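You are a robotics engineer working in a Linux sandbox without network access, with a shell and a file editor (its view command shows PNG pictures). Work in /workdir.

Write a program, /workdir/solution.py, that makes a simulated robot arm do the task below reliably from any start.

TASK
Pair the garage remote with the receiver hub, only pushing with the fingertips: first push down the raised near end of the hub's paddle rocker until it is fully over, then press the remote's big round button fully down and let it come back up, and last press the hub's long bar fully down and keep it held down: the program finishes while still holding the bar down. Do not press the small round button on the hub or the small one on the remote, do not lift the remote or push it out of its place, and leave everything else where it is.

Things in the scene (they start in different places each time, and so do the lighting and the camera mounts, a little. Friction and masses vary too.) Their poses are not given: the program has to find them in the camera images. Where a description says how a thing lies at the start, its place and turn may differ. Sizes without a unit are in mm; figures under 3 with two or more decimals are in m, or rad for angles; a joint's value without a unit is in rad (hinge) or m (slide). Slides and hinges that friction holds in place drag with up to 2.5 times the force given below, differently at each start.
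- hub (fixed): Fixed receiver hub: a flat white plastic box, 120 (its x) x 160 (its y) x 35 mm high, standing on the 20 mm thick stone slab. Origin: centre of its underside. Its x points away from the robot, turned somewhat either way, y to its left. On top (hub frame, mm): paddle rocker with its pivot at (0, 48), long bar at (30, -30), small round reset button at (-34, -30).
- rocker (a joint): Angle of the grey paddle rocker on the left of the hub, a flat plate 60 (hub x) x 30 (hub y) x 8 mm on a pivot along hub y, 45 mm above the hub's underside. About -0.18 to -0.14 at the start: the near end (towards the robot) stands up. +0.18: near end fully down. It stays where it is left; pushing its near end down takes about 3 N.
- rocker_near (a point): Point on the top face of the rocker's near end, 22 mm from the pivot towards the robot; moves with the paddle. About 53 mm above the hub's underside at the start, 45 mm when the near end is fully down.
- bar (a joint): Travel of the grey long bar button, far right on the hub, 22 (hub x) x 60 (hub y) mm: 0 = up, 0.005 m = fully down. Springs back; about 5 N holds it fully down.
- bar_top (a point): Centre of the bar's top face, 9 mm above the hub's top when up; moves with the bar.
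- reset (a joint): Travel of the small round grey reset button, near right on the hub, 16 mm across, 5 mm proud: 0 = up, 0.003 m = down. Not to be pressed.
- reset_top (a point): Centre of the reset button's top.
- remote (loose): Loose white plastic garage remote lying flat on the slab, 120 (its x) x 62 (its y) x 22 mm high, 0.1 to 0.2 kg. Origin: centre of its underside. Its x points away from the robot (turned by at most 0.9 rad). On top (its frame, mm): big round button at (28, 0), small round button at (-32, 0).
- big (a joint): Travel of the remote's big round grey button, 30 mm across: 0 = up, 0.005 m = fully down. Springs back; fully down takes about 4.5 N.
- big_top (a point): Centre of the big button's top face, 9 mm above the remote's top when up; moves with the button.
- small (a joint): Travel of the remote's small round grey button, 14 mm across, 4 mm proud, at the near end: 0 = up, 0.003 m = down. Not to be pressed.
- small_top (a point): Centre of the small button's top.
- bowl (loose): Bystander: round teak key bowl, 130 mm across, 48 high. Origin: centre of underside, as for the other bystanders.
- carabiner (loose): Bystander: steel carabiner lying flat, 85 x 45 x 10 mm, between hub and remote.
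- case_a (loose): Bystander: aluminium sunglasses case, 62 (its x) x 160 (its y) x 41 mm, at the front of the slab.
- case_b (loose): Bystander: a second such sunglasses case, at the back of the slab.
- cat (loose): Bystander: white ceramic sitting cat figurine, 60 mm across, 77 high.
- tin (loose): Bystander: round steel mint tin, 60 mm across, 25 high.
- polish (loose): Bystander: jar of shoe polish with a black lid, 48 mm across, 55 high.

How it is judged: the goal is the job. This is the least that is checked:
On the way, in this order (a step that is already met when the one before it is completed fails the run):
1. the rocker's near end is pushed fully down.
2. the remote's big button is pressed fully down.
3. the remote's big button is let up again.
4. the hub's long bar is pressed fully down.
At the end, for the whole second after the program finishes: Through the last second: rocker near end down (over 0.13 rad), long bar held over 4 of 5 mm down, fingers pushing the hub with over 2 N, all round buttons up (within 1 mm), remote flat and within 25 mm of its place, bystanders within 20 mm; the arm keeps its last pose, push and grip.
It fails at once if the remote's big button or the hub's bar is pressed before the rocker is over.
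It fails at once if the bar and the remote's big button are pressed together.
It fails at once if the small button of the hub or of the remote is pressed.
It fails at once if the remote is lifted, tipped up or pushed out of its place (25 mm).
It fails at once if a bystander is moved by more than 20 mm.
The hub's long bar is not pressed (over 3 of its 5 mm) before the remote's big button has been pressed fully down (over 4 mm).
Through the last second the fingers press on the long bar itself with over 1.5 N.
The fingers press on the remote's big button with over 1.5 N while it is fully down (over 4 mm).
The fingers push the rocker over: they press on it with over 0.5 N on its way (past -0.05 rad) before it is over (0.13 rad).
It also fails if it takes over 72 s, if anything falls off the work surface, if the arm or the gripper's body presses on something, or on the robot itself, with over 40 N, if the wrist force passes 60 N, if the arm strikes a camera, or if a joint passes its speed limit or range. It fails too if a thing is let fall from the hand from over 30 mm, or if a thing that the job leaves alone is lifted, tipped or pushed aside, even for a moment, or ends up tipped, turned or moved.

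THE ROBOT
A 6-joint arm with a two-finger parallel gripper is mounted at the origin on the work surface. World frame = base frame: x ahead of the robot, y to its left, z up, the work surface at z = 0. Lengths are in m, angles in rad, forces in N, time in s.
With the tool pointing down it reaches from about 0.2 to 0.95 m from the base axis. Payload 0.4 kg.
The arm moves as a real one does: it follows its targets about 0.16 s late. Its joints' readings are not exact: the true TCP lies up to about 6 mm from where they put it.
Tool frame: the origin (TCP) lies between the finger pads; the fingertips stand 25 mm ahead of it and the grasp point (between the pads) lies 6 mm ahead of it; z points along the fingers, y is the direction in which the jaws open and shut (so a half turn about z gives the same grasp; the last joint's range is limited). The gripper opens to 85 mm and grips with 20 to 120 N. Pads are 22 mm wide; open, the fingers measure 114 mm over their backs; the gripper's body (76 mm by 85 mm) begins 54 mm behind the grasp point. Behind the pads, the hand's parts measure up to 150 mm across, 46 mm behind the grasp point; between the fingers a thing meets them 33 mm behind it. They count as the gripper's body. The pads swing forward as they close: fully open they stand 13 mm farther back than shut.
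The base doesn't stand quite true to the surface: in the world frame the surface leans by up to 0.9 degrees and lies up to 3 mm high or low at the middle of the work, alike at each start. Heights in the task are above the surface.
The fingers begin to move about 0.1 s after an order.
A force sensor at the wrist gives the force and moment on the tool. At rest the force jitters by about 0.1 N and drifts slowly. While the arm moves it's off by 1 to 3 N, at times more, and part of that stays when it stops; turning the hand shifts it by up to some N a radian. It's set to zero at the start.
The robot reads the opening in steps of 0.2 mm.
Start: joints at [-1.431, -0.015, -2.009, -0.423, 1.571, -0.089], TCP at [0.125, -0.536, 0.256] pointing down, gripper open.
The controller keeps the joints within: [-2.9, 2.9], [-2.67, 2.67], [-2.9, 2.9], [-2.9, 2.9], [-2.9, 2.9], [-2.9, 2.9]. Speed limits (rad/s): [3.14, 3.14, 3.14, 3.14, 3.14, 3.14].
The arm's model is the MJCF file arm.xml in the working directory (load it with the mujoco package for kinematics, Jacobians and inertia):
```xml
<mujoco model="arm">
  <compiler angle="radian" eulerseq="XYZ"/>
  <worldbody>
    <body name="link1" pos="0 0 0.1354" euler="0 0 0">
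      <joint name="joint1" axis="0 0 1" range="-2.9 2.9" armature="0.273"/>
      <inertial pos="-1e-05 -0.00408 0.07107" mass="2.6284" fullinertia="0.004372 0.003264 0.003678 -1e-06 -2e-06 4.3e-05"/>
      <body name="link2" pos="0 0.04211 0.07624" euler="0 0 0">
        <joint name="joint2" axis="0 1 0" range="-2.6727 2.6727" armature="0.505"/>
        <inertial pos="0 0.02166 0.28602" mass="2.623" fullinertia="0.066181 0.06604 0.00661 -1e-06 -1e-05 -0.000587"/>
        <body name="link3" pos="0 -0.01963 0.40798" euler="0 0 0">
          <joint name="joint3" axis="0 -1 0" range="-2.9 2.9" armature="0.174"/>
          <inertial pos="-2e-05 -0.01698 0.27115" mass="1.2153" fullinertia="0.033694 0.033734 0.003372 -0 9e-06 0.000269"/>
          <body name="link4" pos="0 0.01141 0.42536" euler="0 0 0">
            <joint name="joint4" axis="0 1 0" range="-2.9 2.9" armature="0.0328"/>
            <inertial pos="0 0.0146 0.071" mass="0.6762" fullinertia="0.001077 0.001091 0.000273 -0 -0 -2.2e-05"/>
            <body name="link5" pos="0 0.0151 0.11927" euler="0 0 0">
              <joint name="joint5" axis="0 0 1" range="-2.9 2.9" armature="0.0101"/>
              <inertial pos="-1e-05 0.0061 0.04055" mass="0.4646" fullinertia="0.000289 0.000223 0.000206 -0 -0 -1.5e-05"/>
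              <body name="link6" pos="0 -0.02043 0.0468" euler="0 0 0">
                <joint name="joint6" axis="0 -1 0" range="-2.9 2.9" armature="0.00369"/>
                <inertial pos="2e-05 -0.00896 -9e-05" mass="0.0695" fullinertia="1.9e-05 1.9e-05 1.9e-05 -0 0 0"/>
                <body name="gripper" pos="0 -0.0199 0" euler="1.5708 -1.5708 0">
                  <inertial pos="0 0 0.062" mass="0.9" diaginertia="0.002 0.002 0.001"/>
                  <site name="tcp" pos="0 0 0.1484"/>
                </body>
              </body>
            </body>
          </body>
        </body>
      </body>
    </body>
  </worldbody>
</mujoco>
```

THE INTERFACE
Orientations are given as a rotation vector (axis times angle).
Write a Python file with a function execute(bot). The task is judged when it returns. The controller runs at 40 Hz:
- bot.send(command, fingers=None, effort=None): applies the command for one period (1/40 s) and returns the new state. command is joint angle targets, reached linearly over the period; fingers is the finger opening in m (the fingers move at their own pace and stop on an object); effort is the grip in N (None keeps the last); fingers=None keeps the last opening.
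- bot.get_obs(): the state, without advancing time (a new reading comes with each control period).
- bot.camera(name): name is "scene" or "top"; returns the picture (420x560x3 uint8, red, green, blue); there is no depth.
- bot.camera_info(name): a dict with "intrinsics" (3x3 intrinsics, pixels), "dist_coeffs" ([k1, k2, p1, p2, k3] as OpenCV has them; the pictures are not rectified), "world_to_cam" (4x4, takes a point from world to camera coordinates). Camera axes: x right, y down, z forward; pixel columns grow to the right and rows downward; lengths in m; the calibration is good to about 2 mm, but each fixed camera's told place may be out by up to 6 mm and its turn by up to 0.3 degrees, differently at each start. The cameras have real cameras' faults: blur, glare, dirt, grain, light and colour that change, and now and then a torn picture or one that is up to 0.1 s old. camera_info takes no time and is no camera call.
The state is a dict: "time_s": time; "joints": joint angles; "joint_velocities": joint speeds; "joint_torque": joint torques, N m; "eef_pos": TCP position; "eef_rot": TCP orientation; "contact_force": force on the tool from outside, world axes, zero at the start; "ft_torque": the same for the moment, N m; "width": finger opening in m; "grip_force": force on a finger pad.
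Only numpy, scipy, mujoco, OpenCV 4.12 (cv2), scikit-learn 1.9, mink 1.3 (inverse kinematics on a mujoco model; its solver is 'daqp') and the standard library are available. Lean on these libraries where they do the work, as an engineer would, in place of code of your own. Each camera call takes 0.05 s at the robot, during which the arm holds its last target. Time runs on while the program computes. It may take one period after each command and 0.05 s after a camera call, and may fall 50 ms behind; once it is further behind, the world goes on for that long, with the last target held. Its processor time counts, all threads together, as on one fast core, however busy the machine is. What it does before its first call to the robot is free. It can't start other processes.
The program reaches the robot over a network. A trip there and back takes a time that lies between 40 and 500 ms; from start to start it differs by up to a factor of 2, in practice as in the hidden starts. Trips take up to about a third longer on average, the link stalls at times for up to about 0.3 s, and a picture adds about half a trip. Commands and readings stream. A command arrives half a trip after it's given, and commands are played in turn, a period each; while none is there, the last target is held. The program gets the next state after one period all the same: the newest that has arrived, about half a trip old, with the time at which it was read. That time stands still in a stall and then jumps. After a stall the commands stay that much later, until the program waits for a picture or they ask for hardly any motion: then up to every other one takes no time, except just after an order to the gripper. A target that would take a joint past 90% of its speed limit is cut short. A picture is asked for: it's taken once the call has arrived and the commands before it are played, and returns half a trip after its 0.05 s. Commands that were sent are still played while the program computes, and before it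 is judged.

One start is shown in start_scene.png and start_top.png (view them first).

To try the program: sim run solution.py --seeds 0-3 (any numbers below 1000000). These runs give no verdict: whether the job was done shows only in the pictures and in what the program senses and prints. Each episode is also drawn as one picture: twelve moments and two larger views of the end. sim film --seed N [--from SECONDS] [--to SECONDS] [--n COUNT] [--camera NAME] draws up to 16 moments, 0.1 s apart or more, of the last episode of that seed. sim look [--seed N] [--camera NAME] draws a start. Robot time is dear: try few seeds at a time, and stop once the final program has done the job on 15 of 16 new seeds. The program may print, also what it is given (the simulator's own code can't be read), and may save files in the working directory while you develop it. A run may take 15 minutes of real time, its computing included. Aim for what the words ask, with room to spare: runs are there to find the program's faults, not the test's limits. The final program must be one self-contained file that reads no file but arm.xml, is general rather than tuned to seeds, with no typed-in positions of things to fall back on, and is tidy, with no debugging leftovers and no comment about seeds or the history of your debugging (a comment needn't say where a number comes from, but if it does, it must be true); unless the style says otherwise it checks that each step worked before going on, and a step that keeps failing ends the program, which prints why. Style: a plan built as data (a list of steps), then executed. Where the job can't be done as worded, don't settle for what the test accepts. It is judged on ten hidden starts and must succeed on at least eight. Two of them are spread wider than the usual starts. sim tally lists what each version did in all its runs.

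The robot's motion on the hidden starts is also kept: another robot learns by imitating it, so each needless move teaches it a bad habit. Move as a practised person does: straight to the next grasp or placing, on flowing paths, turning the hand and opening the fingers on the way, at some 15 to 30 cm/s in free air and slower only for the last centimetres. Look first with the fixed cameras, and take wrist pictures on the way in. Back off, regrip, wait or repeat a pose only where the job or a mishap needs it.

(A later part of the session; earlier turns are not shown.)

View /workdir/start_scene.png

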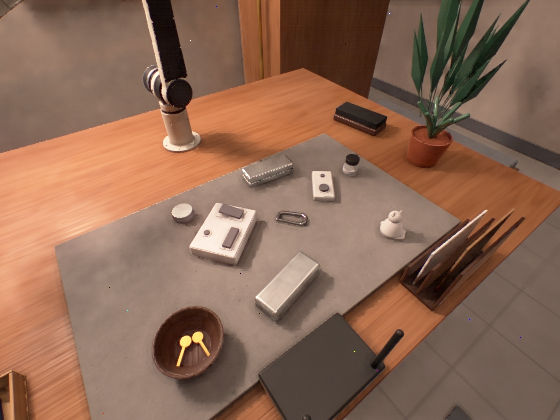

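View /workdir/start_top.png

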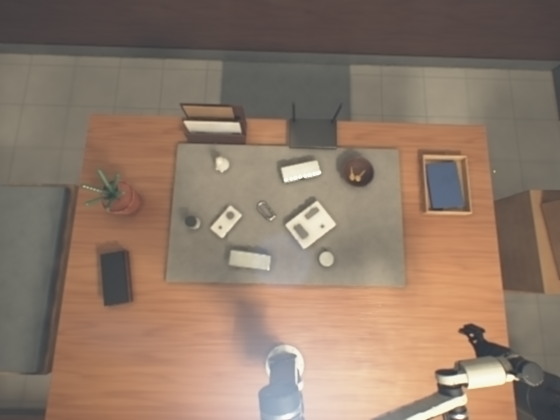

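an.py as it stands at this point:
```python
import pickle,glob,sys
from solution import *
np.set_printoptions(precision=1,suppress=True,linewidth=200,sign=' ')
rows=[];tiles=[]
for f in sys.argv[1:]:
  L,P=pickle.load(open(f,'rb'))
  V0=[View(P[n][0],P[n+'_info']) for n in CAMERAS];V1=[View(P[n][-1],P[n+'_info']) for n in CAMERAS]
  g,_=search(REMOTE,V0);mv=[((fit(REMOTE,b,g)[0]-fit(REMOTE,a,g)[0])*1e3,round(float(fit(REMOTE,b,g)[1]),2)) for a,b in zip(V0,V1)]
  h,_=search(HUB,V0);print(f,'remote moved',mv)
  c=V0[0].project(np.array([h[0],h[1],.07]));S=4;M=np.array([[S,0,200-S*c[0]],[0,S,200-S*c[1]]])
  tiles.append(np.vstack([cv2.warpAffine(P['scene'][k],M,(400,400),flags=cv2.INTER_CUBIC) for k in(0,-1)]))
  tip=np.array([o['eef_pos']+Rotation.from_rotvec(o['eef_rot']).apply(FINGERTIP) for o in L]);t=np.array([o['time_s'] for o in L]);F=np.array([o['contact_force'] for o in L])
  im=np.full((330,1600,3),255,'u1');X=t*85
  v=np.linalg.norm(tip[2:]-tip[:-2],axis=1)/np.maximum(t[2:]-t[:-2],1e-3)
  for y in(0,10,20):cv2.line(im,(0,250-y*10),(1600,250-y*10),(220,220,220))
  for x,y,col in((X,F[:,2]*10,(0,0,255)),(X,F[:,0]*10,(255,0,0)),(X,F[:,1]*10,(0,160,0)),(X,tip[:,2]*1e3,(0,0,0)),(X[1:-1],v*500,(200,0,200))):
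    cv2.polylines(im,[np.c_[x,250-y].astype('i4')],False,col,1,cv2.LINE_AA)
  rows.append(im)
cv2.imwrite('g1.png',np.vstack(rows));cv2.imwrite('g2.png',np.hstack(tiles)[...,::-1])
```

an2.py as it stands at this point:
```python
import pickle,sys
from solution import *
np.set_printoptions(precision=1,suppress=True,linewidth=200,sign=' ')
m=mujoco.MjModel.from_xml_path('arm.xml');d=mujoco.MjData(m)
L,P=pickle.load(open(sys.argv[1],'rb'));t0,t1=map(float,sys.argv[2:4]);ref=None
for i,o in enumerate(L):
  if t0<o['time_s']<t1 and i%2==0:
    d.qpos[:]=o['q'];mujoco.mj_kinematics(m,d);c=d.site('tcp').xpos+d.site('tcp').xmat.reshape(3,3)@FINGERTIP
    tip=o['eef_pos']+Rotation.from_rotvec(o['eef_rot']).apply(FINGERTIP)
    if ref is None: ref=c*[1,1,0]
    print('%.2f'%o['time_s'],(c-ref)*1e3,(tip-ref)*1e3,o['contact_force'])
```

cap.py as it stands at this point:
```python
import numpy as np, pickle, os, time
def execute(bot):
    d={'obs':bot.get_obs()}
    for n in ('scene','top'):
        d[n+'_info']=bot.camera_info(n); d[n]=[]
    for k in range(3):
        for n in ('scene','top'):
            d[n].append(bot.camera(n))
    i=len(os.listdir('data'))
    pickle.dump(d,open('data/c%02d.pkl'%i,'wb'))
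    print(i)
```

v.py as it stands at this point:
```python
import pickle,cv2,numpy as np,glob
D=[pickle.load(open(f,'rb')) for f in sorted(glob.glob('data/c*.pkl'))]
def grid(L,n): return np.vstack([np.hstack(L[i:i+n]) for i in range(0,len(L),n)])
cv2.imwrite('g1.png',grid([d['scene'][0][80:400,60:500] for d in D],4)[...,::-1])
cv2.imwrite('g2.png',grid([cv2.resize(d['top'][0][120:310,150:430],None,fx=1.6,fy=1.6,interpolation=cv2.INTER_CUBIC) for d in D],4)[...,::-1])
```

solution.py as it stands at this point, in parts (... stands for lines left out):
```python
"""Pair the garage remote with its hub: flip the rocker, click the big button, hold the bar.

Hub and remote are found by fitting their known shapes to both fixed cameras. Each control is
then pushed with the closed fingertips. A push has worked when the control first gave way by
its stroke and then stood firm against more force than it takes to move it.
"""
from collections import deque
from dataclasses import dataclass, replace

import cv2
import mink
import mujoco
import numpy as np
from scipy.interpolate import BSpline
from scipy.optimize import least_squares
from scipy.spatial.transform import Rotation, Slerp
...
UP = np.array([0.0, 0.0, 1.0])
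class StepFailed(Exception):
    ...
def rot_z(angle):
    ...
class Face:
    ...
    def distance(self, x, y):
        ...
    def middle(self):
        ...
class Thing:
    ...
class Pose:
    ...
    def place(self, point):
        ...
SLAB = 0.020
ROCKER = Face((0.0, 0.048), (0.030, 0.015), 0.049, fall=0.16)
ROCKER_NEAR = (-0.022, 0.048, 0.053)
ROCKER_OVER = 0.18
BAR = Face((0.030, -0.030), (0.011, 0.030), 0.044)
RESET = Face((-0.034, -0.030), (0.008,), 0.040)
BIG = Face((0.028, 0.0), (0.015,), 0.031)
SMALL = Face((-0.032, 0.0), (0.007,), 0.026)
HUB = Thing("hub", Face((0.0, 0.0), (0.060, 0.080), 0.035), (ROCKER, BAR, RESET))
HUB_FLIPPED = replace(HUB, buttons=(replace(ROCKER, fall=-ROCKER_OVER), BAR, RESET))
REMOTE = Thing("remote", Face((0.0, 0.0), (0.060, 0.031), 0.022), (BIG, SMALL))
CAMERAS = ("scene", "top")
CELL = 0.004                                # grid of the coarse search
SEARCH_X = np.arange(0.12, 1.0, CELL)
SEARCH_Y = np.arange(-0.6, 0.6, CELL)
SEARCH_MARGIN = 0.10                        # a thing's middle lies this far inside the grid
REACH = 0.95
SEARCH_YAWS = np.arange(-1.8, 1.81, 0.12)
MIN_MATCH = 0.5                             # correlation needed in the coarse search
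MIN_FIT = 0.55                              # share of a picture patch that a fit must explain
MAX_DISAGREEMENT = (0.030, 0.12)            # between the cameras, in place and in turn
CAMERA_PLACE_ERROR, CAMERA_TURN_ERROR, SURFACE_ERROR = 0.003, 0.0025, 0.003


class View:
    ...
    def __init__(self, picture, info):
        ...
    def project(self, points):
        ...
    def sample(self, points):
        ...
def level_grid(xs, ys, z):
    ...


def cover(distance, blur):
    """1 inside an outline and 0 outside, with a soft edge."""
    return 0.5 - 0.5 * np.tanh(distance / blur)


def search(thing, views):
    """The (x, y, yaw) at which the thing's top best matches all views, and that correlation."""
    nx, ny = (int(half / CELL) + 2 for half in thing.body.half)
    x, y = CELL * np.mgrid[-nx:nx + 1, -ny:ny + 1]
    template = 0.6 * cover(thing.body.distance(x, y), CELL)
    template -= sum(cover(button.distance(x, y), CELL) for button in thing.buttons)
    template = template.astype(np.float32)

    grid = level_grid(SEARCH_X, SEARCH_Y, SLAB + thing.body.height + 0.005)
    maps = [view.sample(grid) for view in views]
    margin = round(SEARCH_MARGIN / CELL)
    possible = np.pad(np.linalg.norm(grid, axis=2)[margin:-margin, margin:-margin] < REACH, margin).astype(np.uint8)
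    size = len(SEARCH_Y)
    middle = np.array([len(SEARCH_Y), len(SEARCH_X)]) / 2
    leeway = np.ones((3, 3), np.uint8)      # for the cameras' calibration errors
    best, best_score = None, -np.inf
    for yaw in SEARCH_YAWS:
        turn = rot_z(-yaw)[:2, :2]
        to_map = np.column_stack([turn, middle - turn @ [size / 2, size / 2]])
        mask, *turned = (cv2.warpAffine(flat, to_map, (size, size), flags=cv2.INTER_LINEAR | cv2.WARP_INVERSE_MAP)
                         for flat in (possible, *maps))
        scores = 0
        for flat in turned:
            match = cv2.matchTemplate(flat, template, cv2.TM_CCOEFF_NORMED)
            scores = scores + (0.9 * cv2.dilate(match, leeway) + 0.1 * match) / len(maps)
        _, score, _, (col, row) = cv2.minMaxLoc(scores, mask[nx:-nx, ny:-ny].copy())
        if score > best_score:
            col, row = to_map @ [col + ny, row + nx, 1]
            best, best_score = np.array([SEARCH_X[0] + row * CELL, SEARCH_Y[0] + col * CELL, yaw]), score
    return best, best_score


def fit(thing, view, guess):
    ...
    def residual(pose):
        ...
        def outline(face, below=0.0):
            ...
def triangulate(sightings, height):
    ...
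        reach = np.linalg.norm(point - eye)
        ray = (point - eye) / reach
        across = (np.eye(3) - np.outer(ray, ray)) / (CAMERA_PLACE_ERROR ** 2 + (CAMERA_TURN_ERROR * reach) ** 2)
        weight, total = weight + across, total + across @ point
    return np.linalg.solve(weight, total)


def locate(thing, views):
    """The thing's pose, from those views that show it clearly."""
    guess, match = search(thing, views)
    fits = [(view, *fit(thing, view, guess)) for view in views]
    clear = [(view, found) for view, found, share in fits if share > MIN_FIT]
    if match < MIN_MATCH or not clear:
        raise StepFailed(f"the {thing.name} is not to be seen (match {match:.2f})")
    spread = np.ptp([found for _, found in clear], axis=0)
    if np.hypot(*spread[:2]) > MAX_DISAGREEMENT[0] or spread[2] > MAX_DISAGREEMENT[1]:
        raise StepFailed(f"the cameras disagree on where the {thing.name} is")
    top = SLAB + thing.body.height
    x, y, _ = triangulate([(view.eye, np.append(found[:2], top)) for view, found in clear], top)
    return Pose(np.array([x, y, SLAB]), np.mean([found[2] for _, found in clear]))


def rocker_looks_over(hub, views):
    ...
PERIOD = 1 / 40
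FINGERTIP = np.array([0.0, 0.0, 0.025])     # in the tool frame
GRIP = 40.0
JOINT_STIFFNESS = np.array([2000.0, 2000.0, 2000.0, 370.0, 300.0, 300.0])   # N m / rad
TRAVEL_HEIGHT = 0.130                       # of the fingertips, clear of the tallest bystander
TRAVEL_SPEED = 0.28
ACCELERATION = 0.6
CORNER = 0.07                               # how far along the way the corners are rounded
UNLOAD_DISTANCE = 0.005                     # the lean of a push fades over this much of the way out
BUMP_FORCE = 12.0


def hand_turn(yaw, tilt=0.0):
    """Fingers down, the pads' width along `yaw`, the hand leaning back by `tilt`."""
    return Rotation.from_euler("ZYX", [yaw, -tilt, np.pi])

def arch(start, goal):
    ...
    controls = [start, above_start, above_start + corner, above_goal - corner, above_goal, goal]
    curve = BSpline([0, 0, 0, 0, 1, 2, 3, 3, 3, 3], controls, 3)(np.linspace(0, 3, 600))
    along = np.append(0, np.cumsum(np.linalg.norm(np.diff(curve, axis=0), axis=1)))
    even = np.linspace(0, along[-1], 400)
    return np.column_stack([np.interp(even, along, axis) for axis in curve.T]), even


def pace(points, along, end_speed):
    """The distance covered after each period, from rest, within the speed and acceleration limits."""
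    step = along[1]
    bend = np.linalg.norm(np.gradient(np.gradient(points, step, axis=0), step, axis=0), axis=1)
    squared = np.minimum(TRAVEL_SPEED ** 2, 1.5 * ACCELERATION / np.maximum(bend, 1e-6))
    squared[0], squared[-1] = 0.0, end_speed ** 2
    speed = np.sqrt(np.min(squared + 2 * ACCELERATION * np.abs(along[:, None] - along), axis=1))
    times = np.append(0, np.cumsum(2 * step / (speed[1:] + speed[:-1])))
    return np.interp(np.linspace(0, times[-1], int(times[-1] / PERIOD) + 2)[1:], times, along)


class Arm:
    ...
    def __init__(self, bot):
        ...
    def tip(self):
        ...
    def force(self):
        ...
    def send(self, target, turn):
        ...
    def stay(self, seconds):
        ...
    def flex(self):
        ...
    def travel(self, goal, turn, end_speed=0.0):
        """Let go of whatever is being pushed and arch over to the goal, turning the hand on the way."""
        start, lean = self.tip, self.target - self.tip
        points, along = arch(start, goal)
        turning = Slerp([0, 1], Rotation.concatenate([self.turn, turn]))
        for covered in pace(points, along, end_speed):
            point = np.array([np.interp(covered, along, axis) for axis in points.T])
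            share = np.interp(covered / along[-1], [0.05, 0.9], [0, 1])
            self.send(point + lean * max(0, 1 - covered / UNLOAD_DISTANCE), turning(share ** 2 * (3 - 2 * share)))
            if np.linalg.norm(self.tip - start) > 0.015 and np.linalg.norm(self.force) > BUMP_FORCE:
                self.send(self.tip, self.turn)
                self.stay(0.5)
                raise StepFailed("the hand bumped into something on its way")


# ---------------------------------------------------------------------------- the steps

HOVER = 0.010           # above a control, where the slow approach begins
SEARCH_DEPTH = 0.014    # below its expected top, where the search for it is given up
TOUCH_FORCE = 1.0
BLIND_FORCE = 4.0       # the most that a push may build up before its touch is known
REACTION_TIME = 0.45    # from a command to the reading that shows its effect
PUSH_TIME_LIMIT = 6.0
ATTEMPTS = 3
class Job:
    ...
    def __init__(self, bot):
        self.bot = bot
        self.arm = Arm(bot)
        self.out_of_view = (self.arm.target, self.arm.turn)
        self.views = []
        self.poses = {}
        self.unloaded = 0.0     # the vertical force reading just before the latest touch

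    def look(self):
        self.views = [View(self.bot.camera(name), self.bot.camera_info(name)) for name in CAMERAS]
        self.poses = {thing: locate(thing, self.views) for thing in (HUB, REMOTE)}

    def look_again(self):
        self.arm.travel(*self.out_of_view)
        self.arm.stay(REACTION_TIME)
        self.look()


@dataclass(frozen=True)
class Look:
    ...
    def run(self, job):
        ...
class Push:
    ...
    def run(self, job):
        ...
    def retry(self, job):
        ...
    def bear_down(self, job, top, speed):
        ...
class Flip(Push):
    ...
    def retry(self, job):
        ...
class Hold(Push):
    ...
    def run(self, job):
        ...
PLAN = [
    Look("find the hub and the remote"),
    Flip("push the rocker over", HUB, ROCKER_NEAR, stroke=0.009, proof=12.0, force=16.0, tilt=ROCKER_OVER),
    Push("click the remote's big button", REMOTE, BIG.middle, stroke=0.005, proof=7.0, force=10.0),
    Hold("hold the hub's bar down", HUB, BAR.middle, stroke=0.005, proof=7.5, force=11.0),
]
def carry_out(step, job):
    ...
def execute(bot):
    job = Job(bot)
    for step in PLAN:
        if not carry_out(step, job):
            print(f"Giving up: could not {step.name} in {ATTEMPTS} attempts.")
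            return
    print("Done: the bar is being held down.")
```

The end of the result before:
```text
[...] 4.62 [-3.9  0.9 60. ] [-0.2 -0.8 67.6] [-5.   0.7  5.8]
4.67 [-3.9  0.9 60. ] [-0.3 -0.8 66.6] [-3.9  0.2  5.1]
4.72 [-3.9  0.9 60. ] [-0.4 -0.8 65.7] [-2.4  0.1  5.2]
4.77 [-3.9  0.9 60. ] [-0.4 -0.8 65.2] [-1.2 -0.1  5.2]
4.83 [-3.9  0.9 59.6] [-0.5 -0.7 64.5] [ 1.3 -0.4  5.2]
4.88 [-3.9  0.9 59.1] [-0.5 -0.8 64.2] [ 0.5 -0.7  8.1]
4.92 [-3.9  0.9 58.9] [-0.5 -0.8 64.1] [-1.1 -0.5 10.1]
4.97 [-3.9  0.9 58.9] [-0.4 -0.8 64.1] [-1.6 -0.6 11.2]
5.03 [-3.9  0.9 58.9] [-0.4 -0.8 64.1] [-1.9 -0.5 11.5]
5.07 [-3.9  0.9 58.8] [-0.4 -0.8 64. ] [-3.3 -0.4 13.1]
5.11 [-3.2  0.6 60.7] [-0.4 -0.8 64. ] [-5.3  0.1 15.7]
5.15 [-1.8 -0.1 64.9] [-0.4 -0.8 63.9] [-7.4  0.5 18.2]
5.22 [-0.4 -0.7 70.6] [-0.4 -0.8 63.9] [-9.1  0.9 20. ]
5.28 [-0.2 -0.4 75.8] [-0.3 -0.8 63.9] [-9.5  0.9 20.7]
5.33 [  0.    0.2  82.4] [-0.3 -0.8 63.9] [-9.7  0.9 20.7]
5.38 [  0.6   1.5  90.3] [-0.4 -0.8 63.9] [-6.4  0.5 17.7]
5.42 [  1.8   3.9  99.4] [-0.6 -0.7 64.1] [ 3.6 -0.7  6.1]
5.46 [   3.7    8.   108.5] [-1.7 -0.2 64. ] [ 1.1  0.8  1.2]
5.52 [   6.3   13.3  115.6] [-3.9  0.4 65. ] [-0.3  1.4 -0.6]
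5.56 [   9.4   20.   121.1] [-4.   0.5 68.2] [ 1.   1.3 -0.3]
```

```bash
cd /workdir; python3 - <<'E'
s=open('solution.py').read()
s=s.replace("""UNLOAD_DISTANCE = 0.005                     # the lean of a push fades over this much of the way out
""","""UNLOAD_DISTANCE = 0.003                     # the lean of a push fades over this much of the way out
EASE_DISTANCE, EASE_SPEED = 0.008, 0.025    # a control is let up gently, so that nothing is dragged
""")
s=s.replace("def pace(points, along, end_speed):","def pace(points, along, eased, end_speed):")
s=s.replace("""    squared[0], squared[-1] =""","""    squared[along < eased] = EASE_SPEED ** 2
    squared[0], squared[-1] =""")
s=s.replace("""        for covered in pace(points, along, end_speed):""","""        eased = EASE_DISTANCE if start[2] < TRAVEL_HEIGHT else 0.0
        for covered in pace(points, along, eased, end_speed):""")
open('solution.py','w').write(s)
E
rm data/r_*; cat solution.py dev_tail.py > dev.py && sim run dev.py --seeds 1-3 && python3 an.py data/r_*.pkl;  python3 an2.py data/r_50898.pkl 8.9 10.6
```

```text
seed 1: ran (16.13 s, 0.3 s of it while the program computed)
  peaks (forces smoothed over 0.04 s; joint_speed as a share of its limit): {'wrist_N': 22.41, 'joint_speed': 0.2}
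  printed:
    find the hub and the remote: hub at (0.521, -0.114) turned 0.14, remote at (0.615, 0.247) turned 0.09
    push the rocker over: gave 10.2 mm, then stood firm at 13.1 N
    click the remote's big button: gave 5.3 mm, then stood firm at 8.0 N
    hold the hub's bar down: gave 5.1 mm, then stood firm at 8.6 N; holding with 11.6 N
    Done: the bar is being held down.
    data/r_50898.pkl
seed 2: ran (17.65 s, 0.31 s of it while the program computed)
  peaks (forces smoothed over 0.04 s; joint_speed as a share of its limit): {'wrist_N': 22.2, 'joint_speed': 0.29}
  printed:
    find the hub and the remote: hub at (0.510, 0.261) turned 0.15, remote at (0.516, -0.156) turned -1.04
    push the rocker over: gave 8.0 mm, then stood firm at 14.5 N
    click the remote's big button: gave 5.1 mm, then stood firm at 8.6 N
    hold the hub's bar down: gave 5.2 mm, then stood firm at 9.0 N; holding with 12.8 N
    Done: the bar is being held down.
    data/r_78009.pkl
seed 3: ran (15.37 s, 0.29 s of it while the program computed)
  peaks (forces smoothed over 0.04 s; joint_speed as a share of its limit): {'wrist_N': 14.66, 'joint_speed': 0.27}
  printed:
    find the hub and the remote: hub at (0.591, -0.275) turned 0.24, remote at (0.475, 0.155) turned -0.89
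    push the rocker over: gave 8.8 mm, then stood firm at 13.2 N
    click the remote's big button: gave 5.4 mm, then stood firm at 7.6 N
    hold the hub's bar down: gave 5.3 mm, then stood firm at 8.8 N; holding with 11.7 N
    Done: the bar is being held down.
    data/r_25439.pkl
seed 1 drawn, picture: /workdir/pics/film_28_1.png
seed 2 drawn, picture: /workdir/pics/film_28_2.png
seed 3 drawn, picture: /workdir/pics/film_28_3.png
3 run
data/r_25439.pkl remote moved [(array([ -1.2,  -0.1, -14.9]), 0.87), (array([ -1.5,   0.1, -13.5]), 0.93)]
data/r_50898.pkl remote moved [(array([-1.7, -0.6,  2.1]), 0.89), (array([-2.2, -0.4,  1.2]), 0.92)]
data/r_78009.pkl remote moved [(array([-1.2,  0.8,  0.5]), 0.89), (array([-1.4,  0.9, -5.6]), 0.94)]
8.93 [  0.    0.   42.1] [  1.1   0.3  47.2] [-1.   1.1  1.9]
8.97 [-0.4 -0.1 41.4] [  1.1   0.4  46.7] [-0.9  0.9  2.2]
9.03 [-0.8 -0.2 40.7] [  1.2   0.4  46. ] [-0.9  0.7  2.4]
9.07 [-1.2 -0.4 40.1] [  1.2   0.4  45.4] [-0.9  0.7  2.9]
9.11 [-1.6 -0.5 39.4] [  1.2   0.4  45. ] [-0.9  0.5  3.3]
9.18 [-1.8 -0.6 39.1] [  1.2   0.4  44.3] [-0.   0.9  3.8]
9.22 [-1.8 -0.6 39.1] [  1.2   0.4  44. ] [ 0.5  1.2  4.3]
9.27 [-1.8 -0.6 39.1] [  1.2   0.4  43.6] [ 1.3  1.6  4.1]
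9.32 [-1.8 -0.6 39.1] [  1.1   0.4  43.2] [ 1.8  1.9  4.7]
9.36 [-1.8 -0.6 38.8] [  1.1   0.3  43.1] [ 0.9  1.4  7. ]
9.41 [-1.5 -0.5 39.6] [  1.1   0.4  43.1] [ 0.6  1.5  8.2]
9.47 [-0.9 -0.3 41.1] [  1.1   0.4  43. ] [ 0.3  1.2  9.3]
9.53 [-0.   0.  43.3] [  1.1   0.4  43. ] [ 0.1  1.1  9.6]
9.57 [  1.1   0.3  46.2] [  1.1   0.4  43. ] [ 0.1  1.1  9.9]
9.61 [  1.1   0.3  47.4] [  1.1   0.4  43. ] [-0.1  1.2 10. ]
9.67 [  1.1   0.3  48.7] [  1.1   0.4  43. ] [-0.2  1.1 10. ]
9.72 [  1.1   0.3  49.9] [  1.1   0.4  43. ] [-0.1  1.  10.1]
9.77 [  1.    0.2  51.4] [  1.    0.3  43. ] [  1.5   1.6  10.2]
9.82 [  1.    0.2  54.1] [  0.9   0.3  43.1] [ 2.6  2.   6.6]
9.87 [ 1.  -0.  58.4] [  0.5   0.2  43.2] [ 2.2  1.8  4.9]
9.93 [ 0.9 -0.4 64.1] [-0.2  0.  43.4] [ 1.5  1.8  3.9]
9.97 [ 0.7 -1.2 71.2] [-0.5 -0.1 44. ] [ 1.4  1.6  3.2]
10.03 [ 0.4 -2.5 79.8] [-0.7 -0.1 45.4] [ 1.7  1.6  2.8]
10.07 [-0.1 -4.8 89.7] [-1.  -0.2 46.9] [ 1.8  1.6  1.9]
10.11 [ -1.   -8.7 100.4] [-1.3 -0.3 48.2] [ 1.3  1.5  1.2]
10.17 [ -2.2 -14.1 109.5] [-2.3 -0.6 51.2] [ 0.1  1.5 -0.2]
10.22 [ -3.7 -20.7 116.5] [-2.4 -0.7 56.8] [ 0.5  1.2 -0.4]
10.27 [ -5.6 -28.8 121.9] [-2.2 -0.7 62.5] [ 1.1  0.8  0.3]
10.30 [ -7.9 -38.9 125.9] [-2.  -0.9 67.9] [ 2.   0.6 -0.5]
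10.35 [-10.6 -51.  128.3] [-2.  -1.5 77. ] [ 1.2  1.   0.1]
10.42 [-13.7 -64.4 129.5] [-3.  -3.1 90. ] [-0.1  1.4 -0.4]
10.47 [-16.8 -77.9 129.9] [ -3.2  -6.  100. ] [ 0.1  2.4 -0. ]
10.53 [-19.9 -91.5 130. ] [ -2.9 -12.3 111.2] [ 0.7  1.   0.8]
10.57 [ -23. -105.  130.] [ -3.7 -18.  117.4] [ 0.7  2.1 -0.1]
```

```bash
cd /workdir; python3 - <<'E'
s=open('solution.py').read()
s=s.replace("""        points, along = arch(start, goal)
""","""        if np.linalg.norm(goal - start) < 0.002:
            return
        points, along = arch(start, goal)
""")
s=s.replace("""    def look_again(self):
        self.arm.travel(*self.out_of_view)
""","""    def look_again(self):
        self.arm.travel(*self.out_of_view)
""")
s=s.replace("""            print(f"Giving up: could not {step.name} in {ATTEMPTS} attempts.")
""","""            print(f"Giving up: could not {step.name} in {ATTEMPTS} attempts.")
            with suppress(StepFailed):
                job.arm.lift()
""")
s=s.replace("from dataclasses","from contextlib import suppress\nfrom dataclasses")
s=s.replace("""                raise StepFailed("the hand bumped into something on its way")
""","""                raise StepFailed("the hand bumped into something on its way")

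    def lift(self):
        self.travel(np.append(self.tip[:2], max(self.tip[2], TRAVEL_HEIGHT)), self.turn)
""")
open('solution.py','w').write(s)
E
cat > cap.py <<'E'
import pickle
def execute(bot):
    d={}
    for n in ('scene','top'):
        d[n+'_info']=bot.camera_info(n); d[n]=[bot.camera(n)]
    pickle.dump(d,open('data/d%d.pkl'%int(abs(d['top_info']['world_to_cam'][0][3])*1e8),'wb'))
E
sim run cap.py --seeds 100-149 | grep -c ran
cat > t3.py <<'E'
import pickle,glob
from solution import *
R=[];tiles=[]
for f in sorted(glob.glob('data/[cd]*.pkl')):
  d=pickle.load(open(f,'rb'));V=[View(d[n][0],d[n+'_info']) for n in CAMERAS]
  for th in(HUB,REMOTE):
    g,s=search(th,V);F=[fit(th,v,g) for v in V];e=F[0][0]-F[1][0]
    one=[np.linalg.norm(search(th,[v])[0][:2]-g[:2])<.02 for v in V]
    R.append([s,F[0][1],F[1][1],np.hypot(*e[:2]),abs(e[2]),*g,*one])
    if s<.68 or min(F[0][1],F[1][1])<.72 or R[-1][3]>.017 or abs(e[2])>.04 or not all(one): print(f,th.name,np.round(R[-1],3))
    c=V[1].project(np.array([g[0],g[1],.05]));M=np.array([[2,0,65-2*c[0]],[0,2,65-2*c[1]]]);tiles.append(cv2.warpAffine(d['top'][0],M,(130,130),flags=cv2.INTER_CUBIC))
R=np.array(R);print(R.min(0).round(3),R.max(0).round(3),sep='\n')
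cv2.imwrite('g1.png',np.vstack([np.hstack(tiles[i:i+14]) for i in range(0,len(tiles)//14*14,14)])[...,::-1])
E
OMP_NUM_THREADS=1 python3 t3.py
cat > inj.py <<'E'

_run=Push.run; _seen=set()
def _faulty(self,job):
    if self.name not in _seen:
        _seen.add(self.name)
        if isinstance(self,Flip):
            _run(self,job); raise StepFailed('injected')
        if self.thing is REMOTE:
            return _run(replace(self,point=(0.058,0.0,0.031)),job)
    return _run(self,job)
Push.run=_faulty
_r=rocker_looks_over
def rocker_looks_over(hub,views):
    g=np.append(hub.origin[:2],hub.yaw);print([fit(HUB_FLIPPED,v,g)[1]-fit(HUB,v,g)[1] for v in views]);return _r(hub,views)
E
cat solution.py inj.py > dev.py; sim run dev.py --seeds 4
```

View /workdir/g1.png

```text
50
data/c17.pkl hub [ 0.651  0.698  0.836  0.012  0.004  0.496  0.12  -0.     1.     1.   ]
data/d1702859.pkl remote [0.762 0.924 0.895 0.019 0.006 0.546 0.141 0.6   1.    1.   ]
data/d2970989.pkl remote [0.579 0.873 0.868 0.019 0.03  0.591 0.152 0.6   1.    1.   ]
data/d3993547.pkl hub [ 0.704  0.877  0.946  0.019  0.009  0.588 -0.062  0.48   1.     1.   ]
data/d3993547.pkl remote [ 0.603  0.62   0.664  0.007  0.002  0.606 -0.107  0.48   0.     0.   ]
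data/d6103926.pkl remote [0.62  0.874 0.83  0.008 0.025 0.481 0.313 0.84  1.    1.   ]
data/d9403476.pkl hub [ 0.623  0.695  0.826  0.007  0.043  0.595  0.177 -0.24   0.     1.   ]
[ 0.579  0.62   0.664  0.     0.     0.409 -0.302 -1.2    0.     0.   ]
[0.876 0.943 0.968 0.019 0.043 0.659 0.313 1.08  1.    1.   ]
seed 4: ran (31.8 s, 0.97 s of it while the program computed)
  peaks (forces smoothed over 0.04 s; joint_speed as a share of its limit): {'wrist_N': 19.21, 'joint_speed': 0.27}
  printed:
    find the hub and the remote: hub at (0.551, 0.233) turned -0.56, remote at (0.477, -0.069) turned -0.11
    push the rocker over failed: injected
    [np.float64(0.013289990693173048), np.float64(0.004580512560649175)]
    push the rocker over: seen to be over
    click the remote's big button failed: it gave 0.2 mm instead of 5
    click the remote's big button: gave 5.0 mm, then stood firm at 8.5 N
    hold the hub's bar down: gave 5.2 mm, then stood firm at 9.2 N; holding with 12.0 N
    Done: the bar is being held down.
seed 4 drawn, picture: /workdir/pics/film_79_4.png
1 run
```

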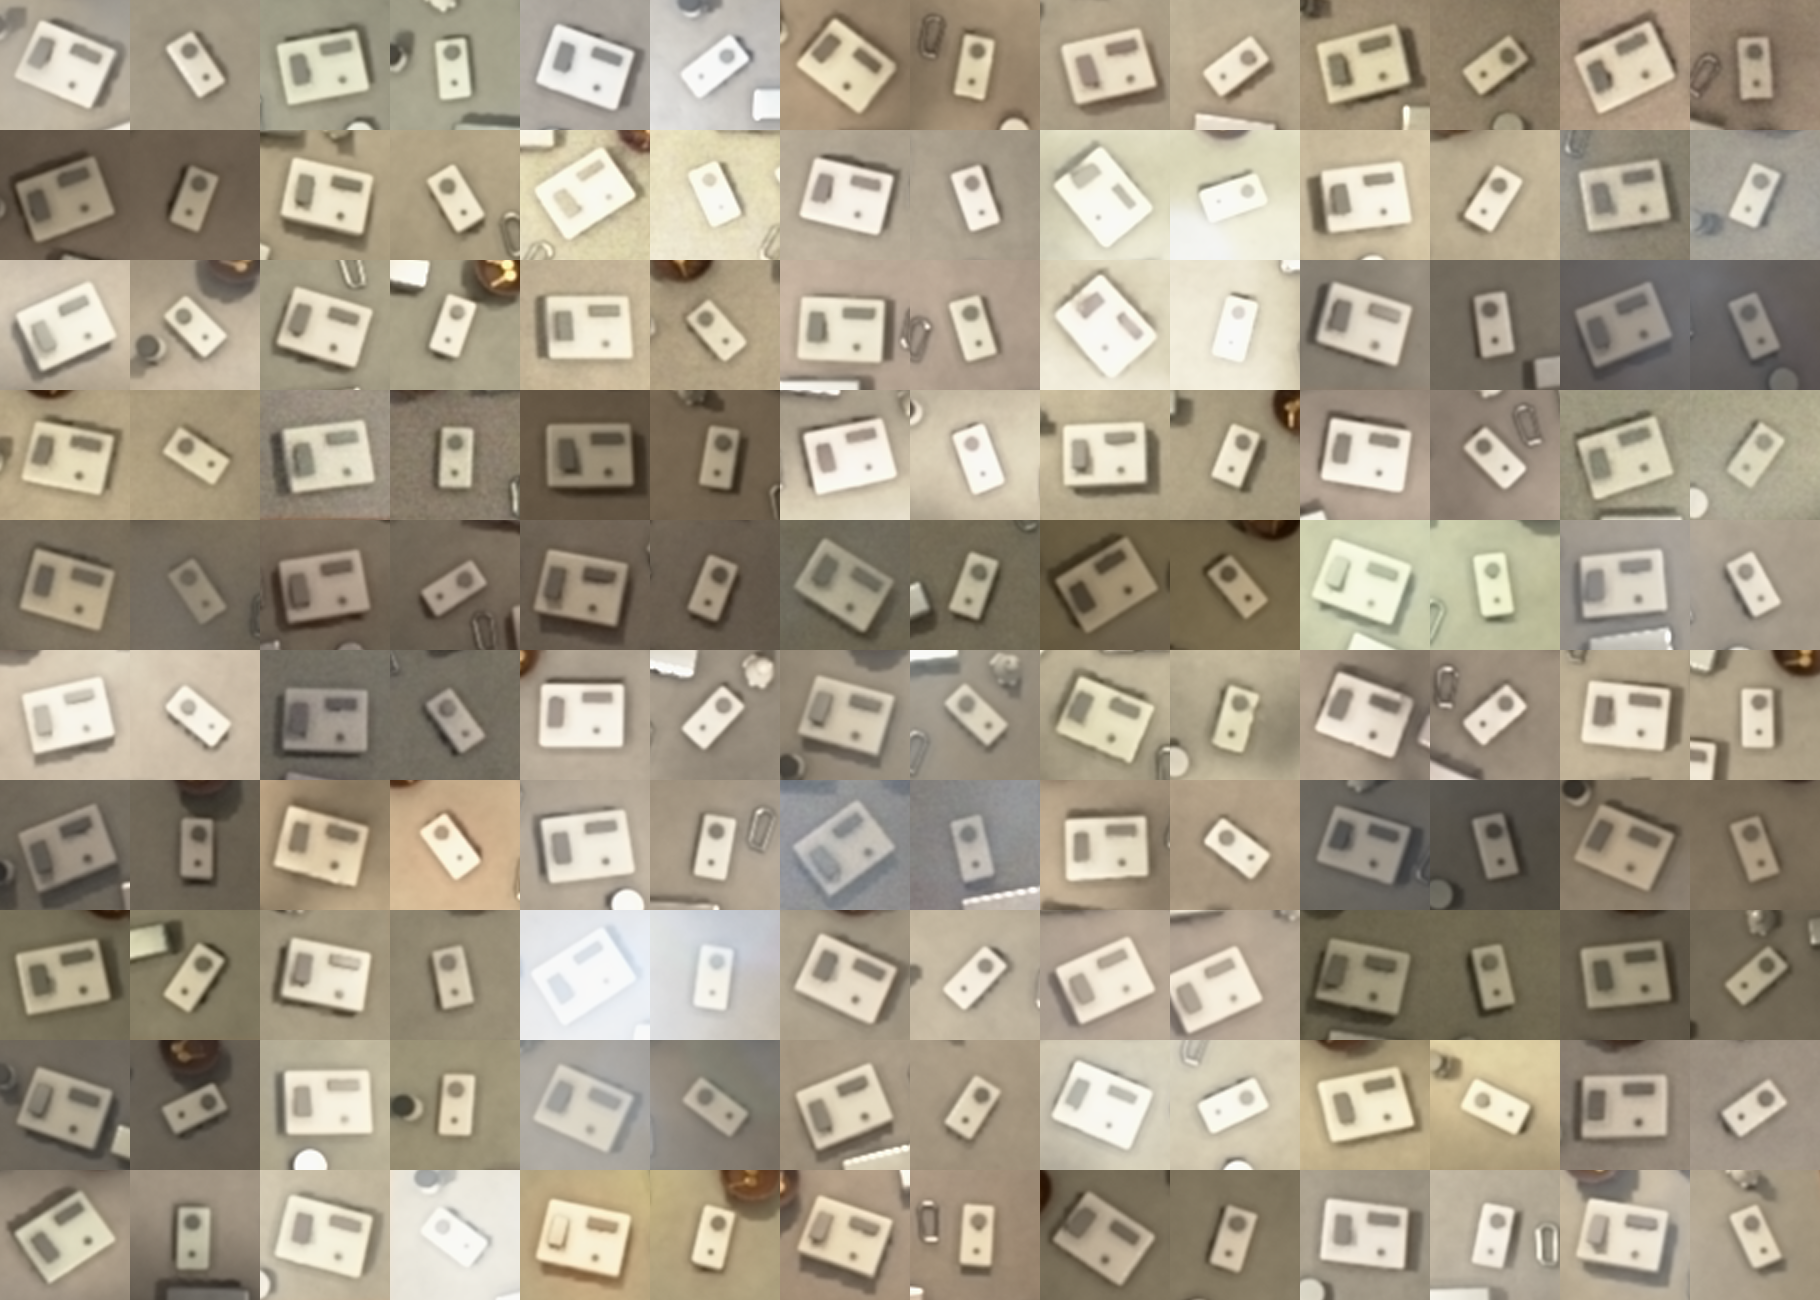

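```bash
cd /workdir; python3 - <<'E'
s=open('solution.py').read()
a=s.index("def search(");b=s.index("def fit(")
s=s[:a]+'''def search(thing, views, taken):
    """Where the thing's top best matches all views together, clear of the places already taken.

    Gives an (x, y, yaw) for each view, since their calibrations differ, and the mean correlation.
    """
    nx, ny = (int(half / CELL) + 2 for half in thing.body.half)
    x, y = CELL * np.mgrid[-nx:nx + 1, -ny:ny + 1]
    template = 0.6 * cover(thing.body.distance(x, y), CELL)
    template -= sum(cover(button.distance(x, y), CELL) for button in thing.buttons)
    template = template.astype(np.float32)

    grid = level_grid(SEARCH_X, SEARCH_Y, SLAB + thing.body.height + 0.005)
    maps = [view.sample(grid) for view in views]
    margin = round(SEARCH_MARGIN / CELL)
    possible = np.pad(np.linalg.norm(grid, axis=2)[margin:-margin, margin:-margin] < REACH, margin)
    for other, pose in taken.items():
        local = (grid - pose.origin) @ rot_z(pose.yaw)
        possible &= other.body.distance(local[..., 0], local[..., 1]) > min(thing.body.half) - 0.005

    size = len(SEARCH_Y)
    middle = np.array([len(SEARCH_Y), len(SEARCH_X)]) / 2
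    window = np.ones((2 * LEEWAY + 1,) * 2, np.uint8)
    guesses, best = [], -np.inf
    for yaw in SEARCH_YAWS:
        turn = rot_z(-yaw)[:2, :2]
        to_map = np.column_stack([turn, middle - turn @ [size / 2, size / 2]])
        mask, *turned = (cv2.warpAffine(flat, to_map, (size, size), flags=cv2.INTER_LINEAR | cv2.WARP_INVERSE_MAP)
                         for flat in (possible.astype(np.uint8), *maps))
        matches = [cv2.matchTemplate(flat, template, cv2.TM_CCOEFF_NORMED) for flat in turned]
        scores = np.mean([cv2.dilate(match, window) for match in matches], axis=0)
        _, score, _, peak = cv2.minMaxLoc(scores, mask[nx:-nx, ny:-ny].copy())
        if score > best:
            guesses, best = [], score
            near = np.zeros(scores.shape, np.uint8)
            near[peak[::-1]] = 1
            for match in matches:
                col, row = cv2.minMaxLoc(match, cv2.dilate(near, window))[3]
                col, row = to_map @ [col + ny, row + nx, 1]
                guesses.append(np.array([SEARCH_X[0] + row * CELL, SEARCH_Y[0] + col * CELL, yaw]))
    return guesses, best


'''+s[b:]
s=s.replace("""MIN_MATCH = 0.5 ""","""LEEWAY = 3                                  # cells by which each camera may be out
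MIN_MATCH = 0.5 """)
s=s.replace('''def locate(thing, views):
    """The thing's pose, from those views that show it clearly."""
    guess, match = search(thing, views)
    fits = [(view, *fit(thing, view, guess)) for view in views]''','''def locate(thing, views, taken):
    """The thing's pose, from those views that show it clearly."""
    guesses, match = search(thing, views, taken)
    fits = [(view, *fit(thing, view, guess)) for view, guess in zip(views, guesses)]''')
s=s.replace("""        self.poses = {thing: locate(thing, self.views) for thing in (HUB, REMOTE)}
""","""        self.poses = {}
        for thing in (HUB, REMOTE):
            self.poses[thing] = locate(thing, self.views, self.poses)
""")
open('solution.py','w').write(s)
E
cat > t3.py <<'E'
import pickle,glob
from solution import *
np.set_printoptions(precision=3,suppress=True,linewidth=200)
R=[];tiles=[]
for f in sorted(glob.glob('data/[cd]*.pkl')):
  d=pickle.load(open(f,'rb'));V=[View(d[n][0],d[n+'_info']) for n in CAMERAS];T={}
  for th in(HUB,REMOTE):
    G,s=search(th,V,T);F=[fit(th,v,g) for v,g in zip(V,G)];e=F[0][0]-F[1][0];p=locate(th,V,T);T[th]=p
    G2,s2=search(th,V,T);q2=[fit(th,v,g)[1] for v,g in zip(V,G2)]
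    R.append([s,s2,s-s2,F[0][1],F[1][1],min(q2),max(q2),np.hypot(*e[:2]),abs(e[2])])
    if s-s2<.2 or min(F[0][1],F[1][1])<.72 or R[-1][7]>.017 or abs(e[2])>.04: print(f,th.name,np.round(R[-1],3),G2[1])
    c=V[1].project(p.origin+[0,0,.03]);M=np.array([[2,0,65-2*c[0]],[0,2,65-2*c[1]]]);tiles.append(cv2.warpAffine(d['top'][0],M,(130,130),flags=cv2.INTER_CUBIC))
R=np.array(R)
for r in(R[::2],R[1::2]):print(r.min(0),r.max(0),sep='\n')
cv2.imwrite('g1.png',np.vstack([np.hstack(tiles[i:i+14]) for i in range(0,len(tiles)//14*14,14)])[...,::-1])
for f in sorted(glob.glob('data/c*.pkl')):
  d=pickle.load(open(f,'rb'))
  for n in CAMERAS:
    I=[cv2.Sobel(cv2.GaussianBlur(x.mean(2),(3,3),0),-1,1,0) for x in d[n]]
    for k in range(3):
      a,b=I[k],I[(k+1)%3];sh=[max(range(-25,26),key=lambda s:(a[r:r+20,30:-30]*np.roll(b[r:r+20],s,1)[:,30:-30]).sum()) for r in range(60,360,20)]
      if any(sh):print(f,n,k,sh)
E
OMP_NUM_THREADS=1 python3 t3.py
```

View /workdir/g1.png

```text
data/c17.pkl hub [0.744 0.411 0.333 0.715 0.848 0.232 0.299 0.012 0.   ] [ 0.538 -0.125 -1.32 ]
data/d1702859.pkl remote [0.881 0.481 0.399 0.925 0.91  0.5   0.637 0.019 0.004] [ 0.764 -0.039 -1.32 ]
data/d2970989.pkl remote [0.805 0.479 0.326 0.889 0.915 0.583 0.908 0.02  0.035] [0.369 0.185 1.8  ]
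data/d3993547.pkl hub [0.747 0.425 0.322 0.869 0.945 0.522 0.539 0.019 0.008] [0.659 0.417 1.68 ]
data/d3993547.pkl remote [0.796 0.478 0.318 0.801 0.954 0.38  0.4   0.023 0.006] [ 0.343  0.07  -1.56 ]
data/d6103926.pkl remote [0.683 0.509 0.174 0.904 0.849 0.428 0.692 0.009 0.018] [0.741 0.054 1.56 ]
data/d9403476.pkl hub [0.624 0.466 0.158 0.693 0.815 0.395 0.484 0.007 0.038] [0.582 0.383 1.8  ]
data/d9403476.pkl remote [0.697 0.463 0.235 0.469 0.921 0.416 0.528 0.004 0.009] [ 0.344  0.124 -1.68 ]
[0.624 0.373 0.158 0.693 0.815 0.143 0.232 0.001 0.   ]
[0.841 0.485 0.458 0.931 0.945 0.535 0.586 0.019 0.038]
[0.683 0.403 0.174 0.469 0.742 0.193 0.332 0.    0.   ]
[0.881 0.552 0.435 0.944 0.971 0.672 0.908 0.023 0.035]
```

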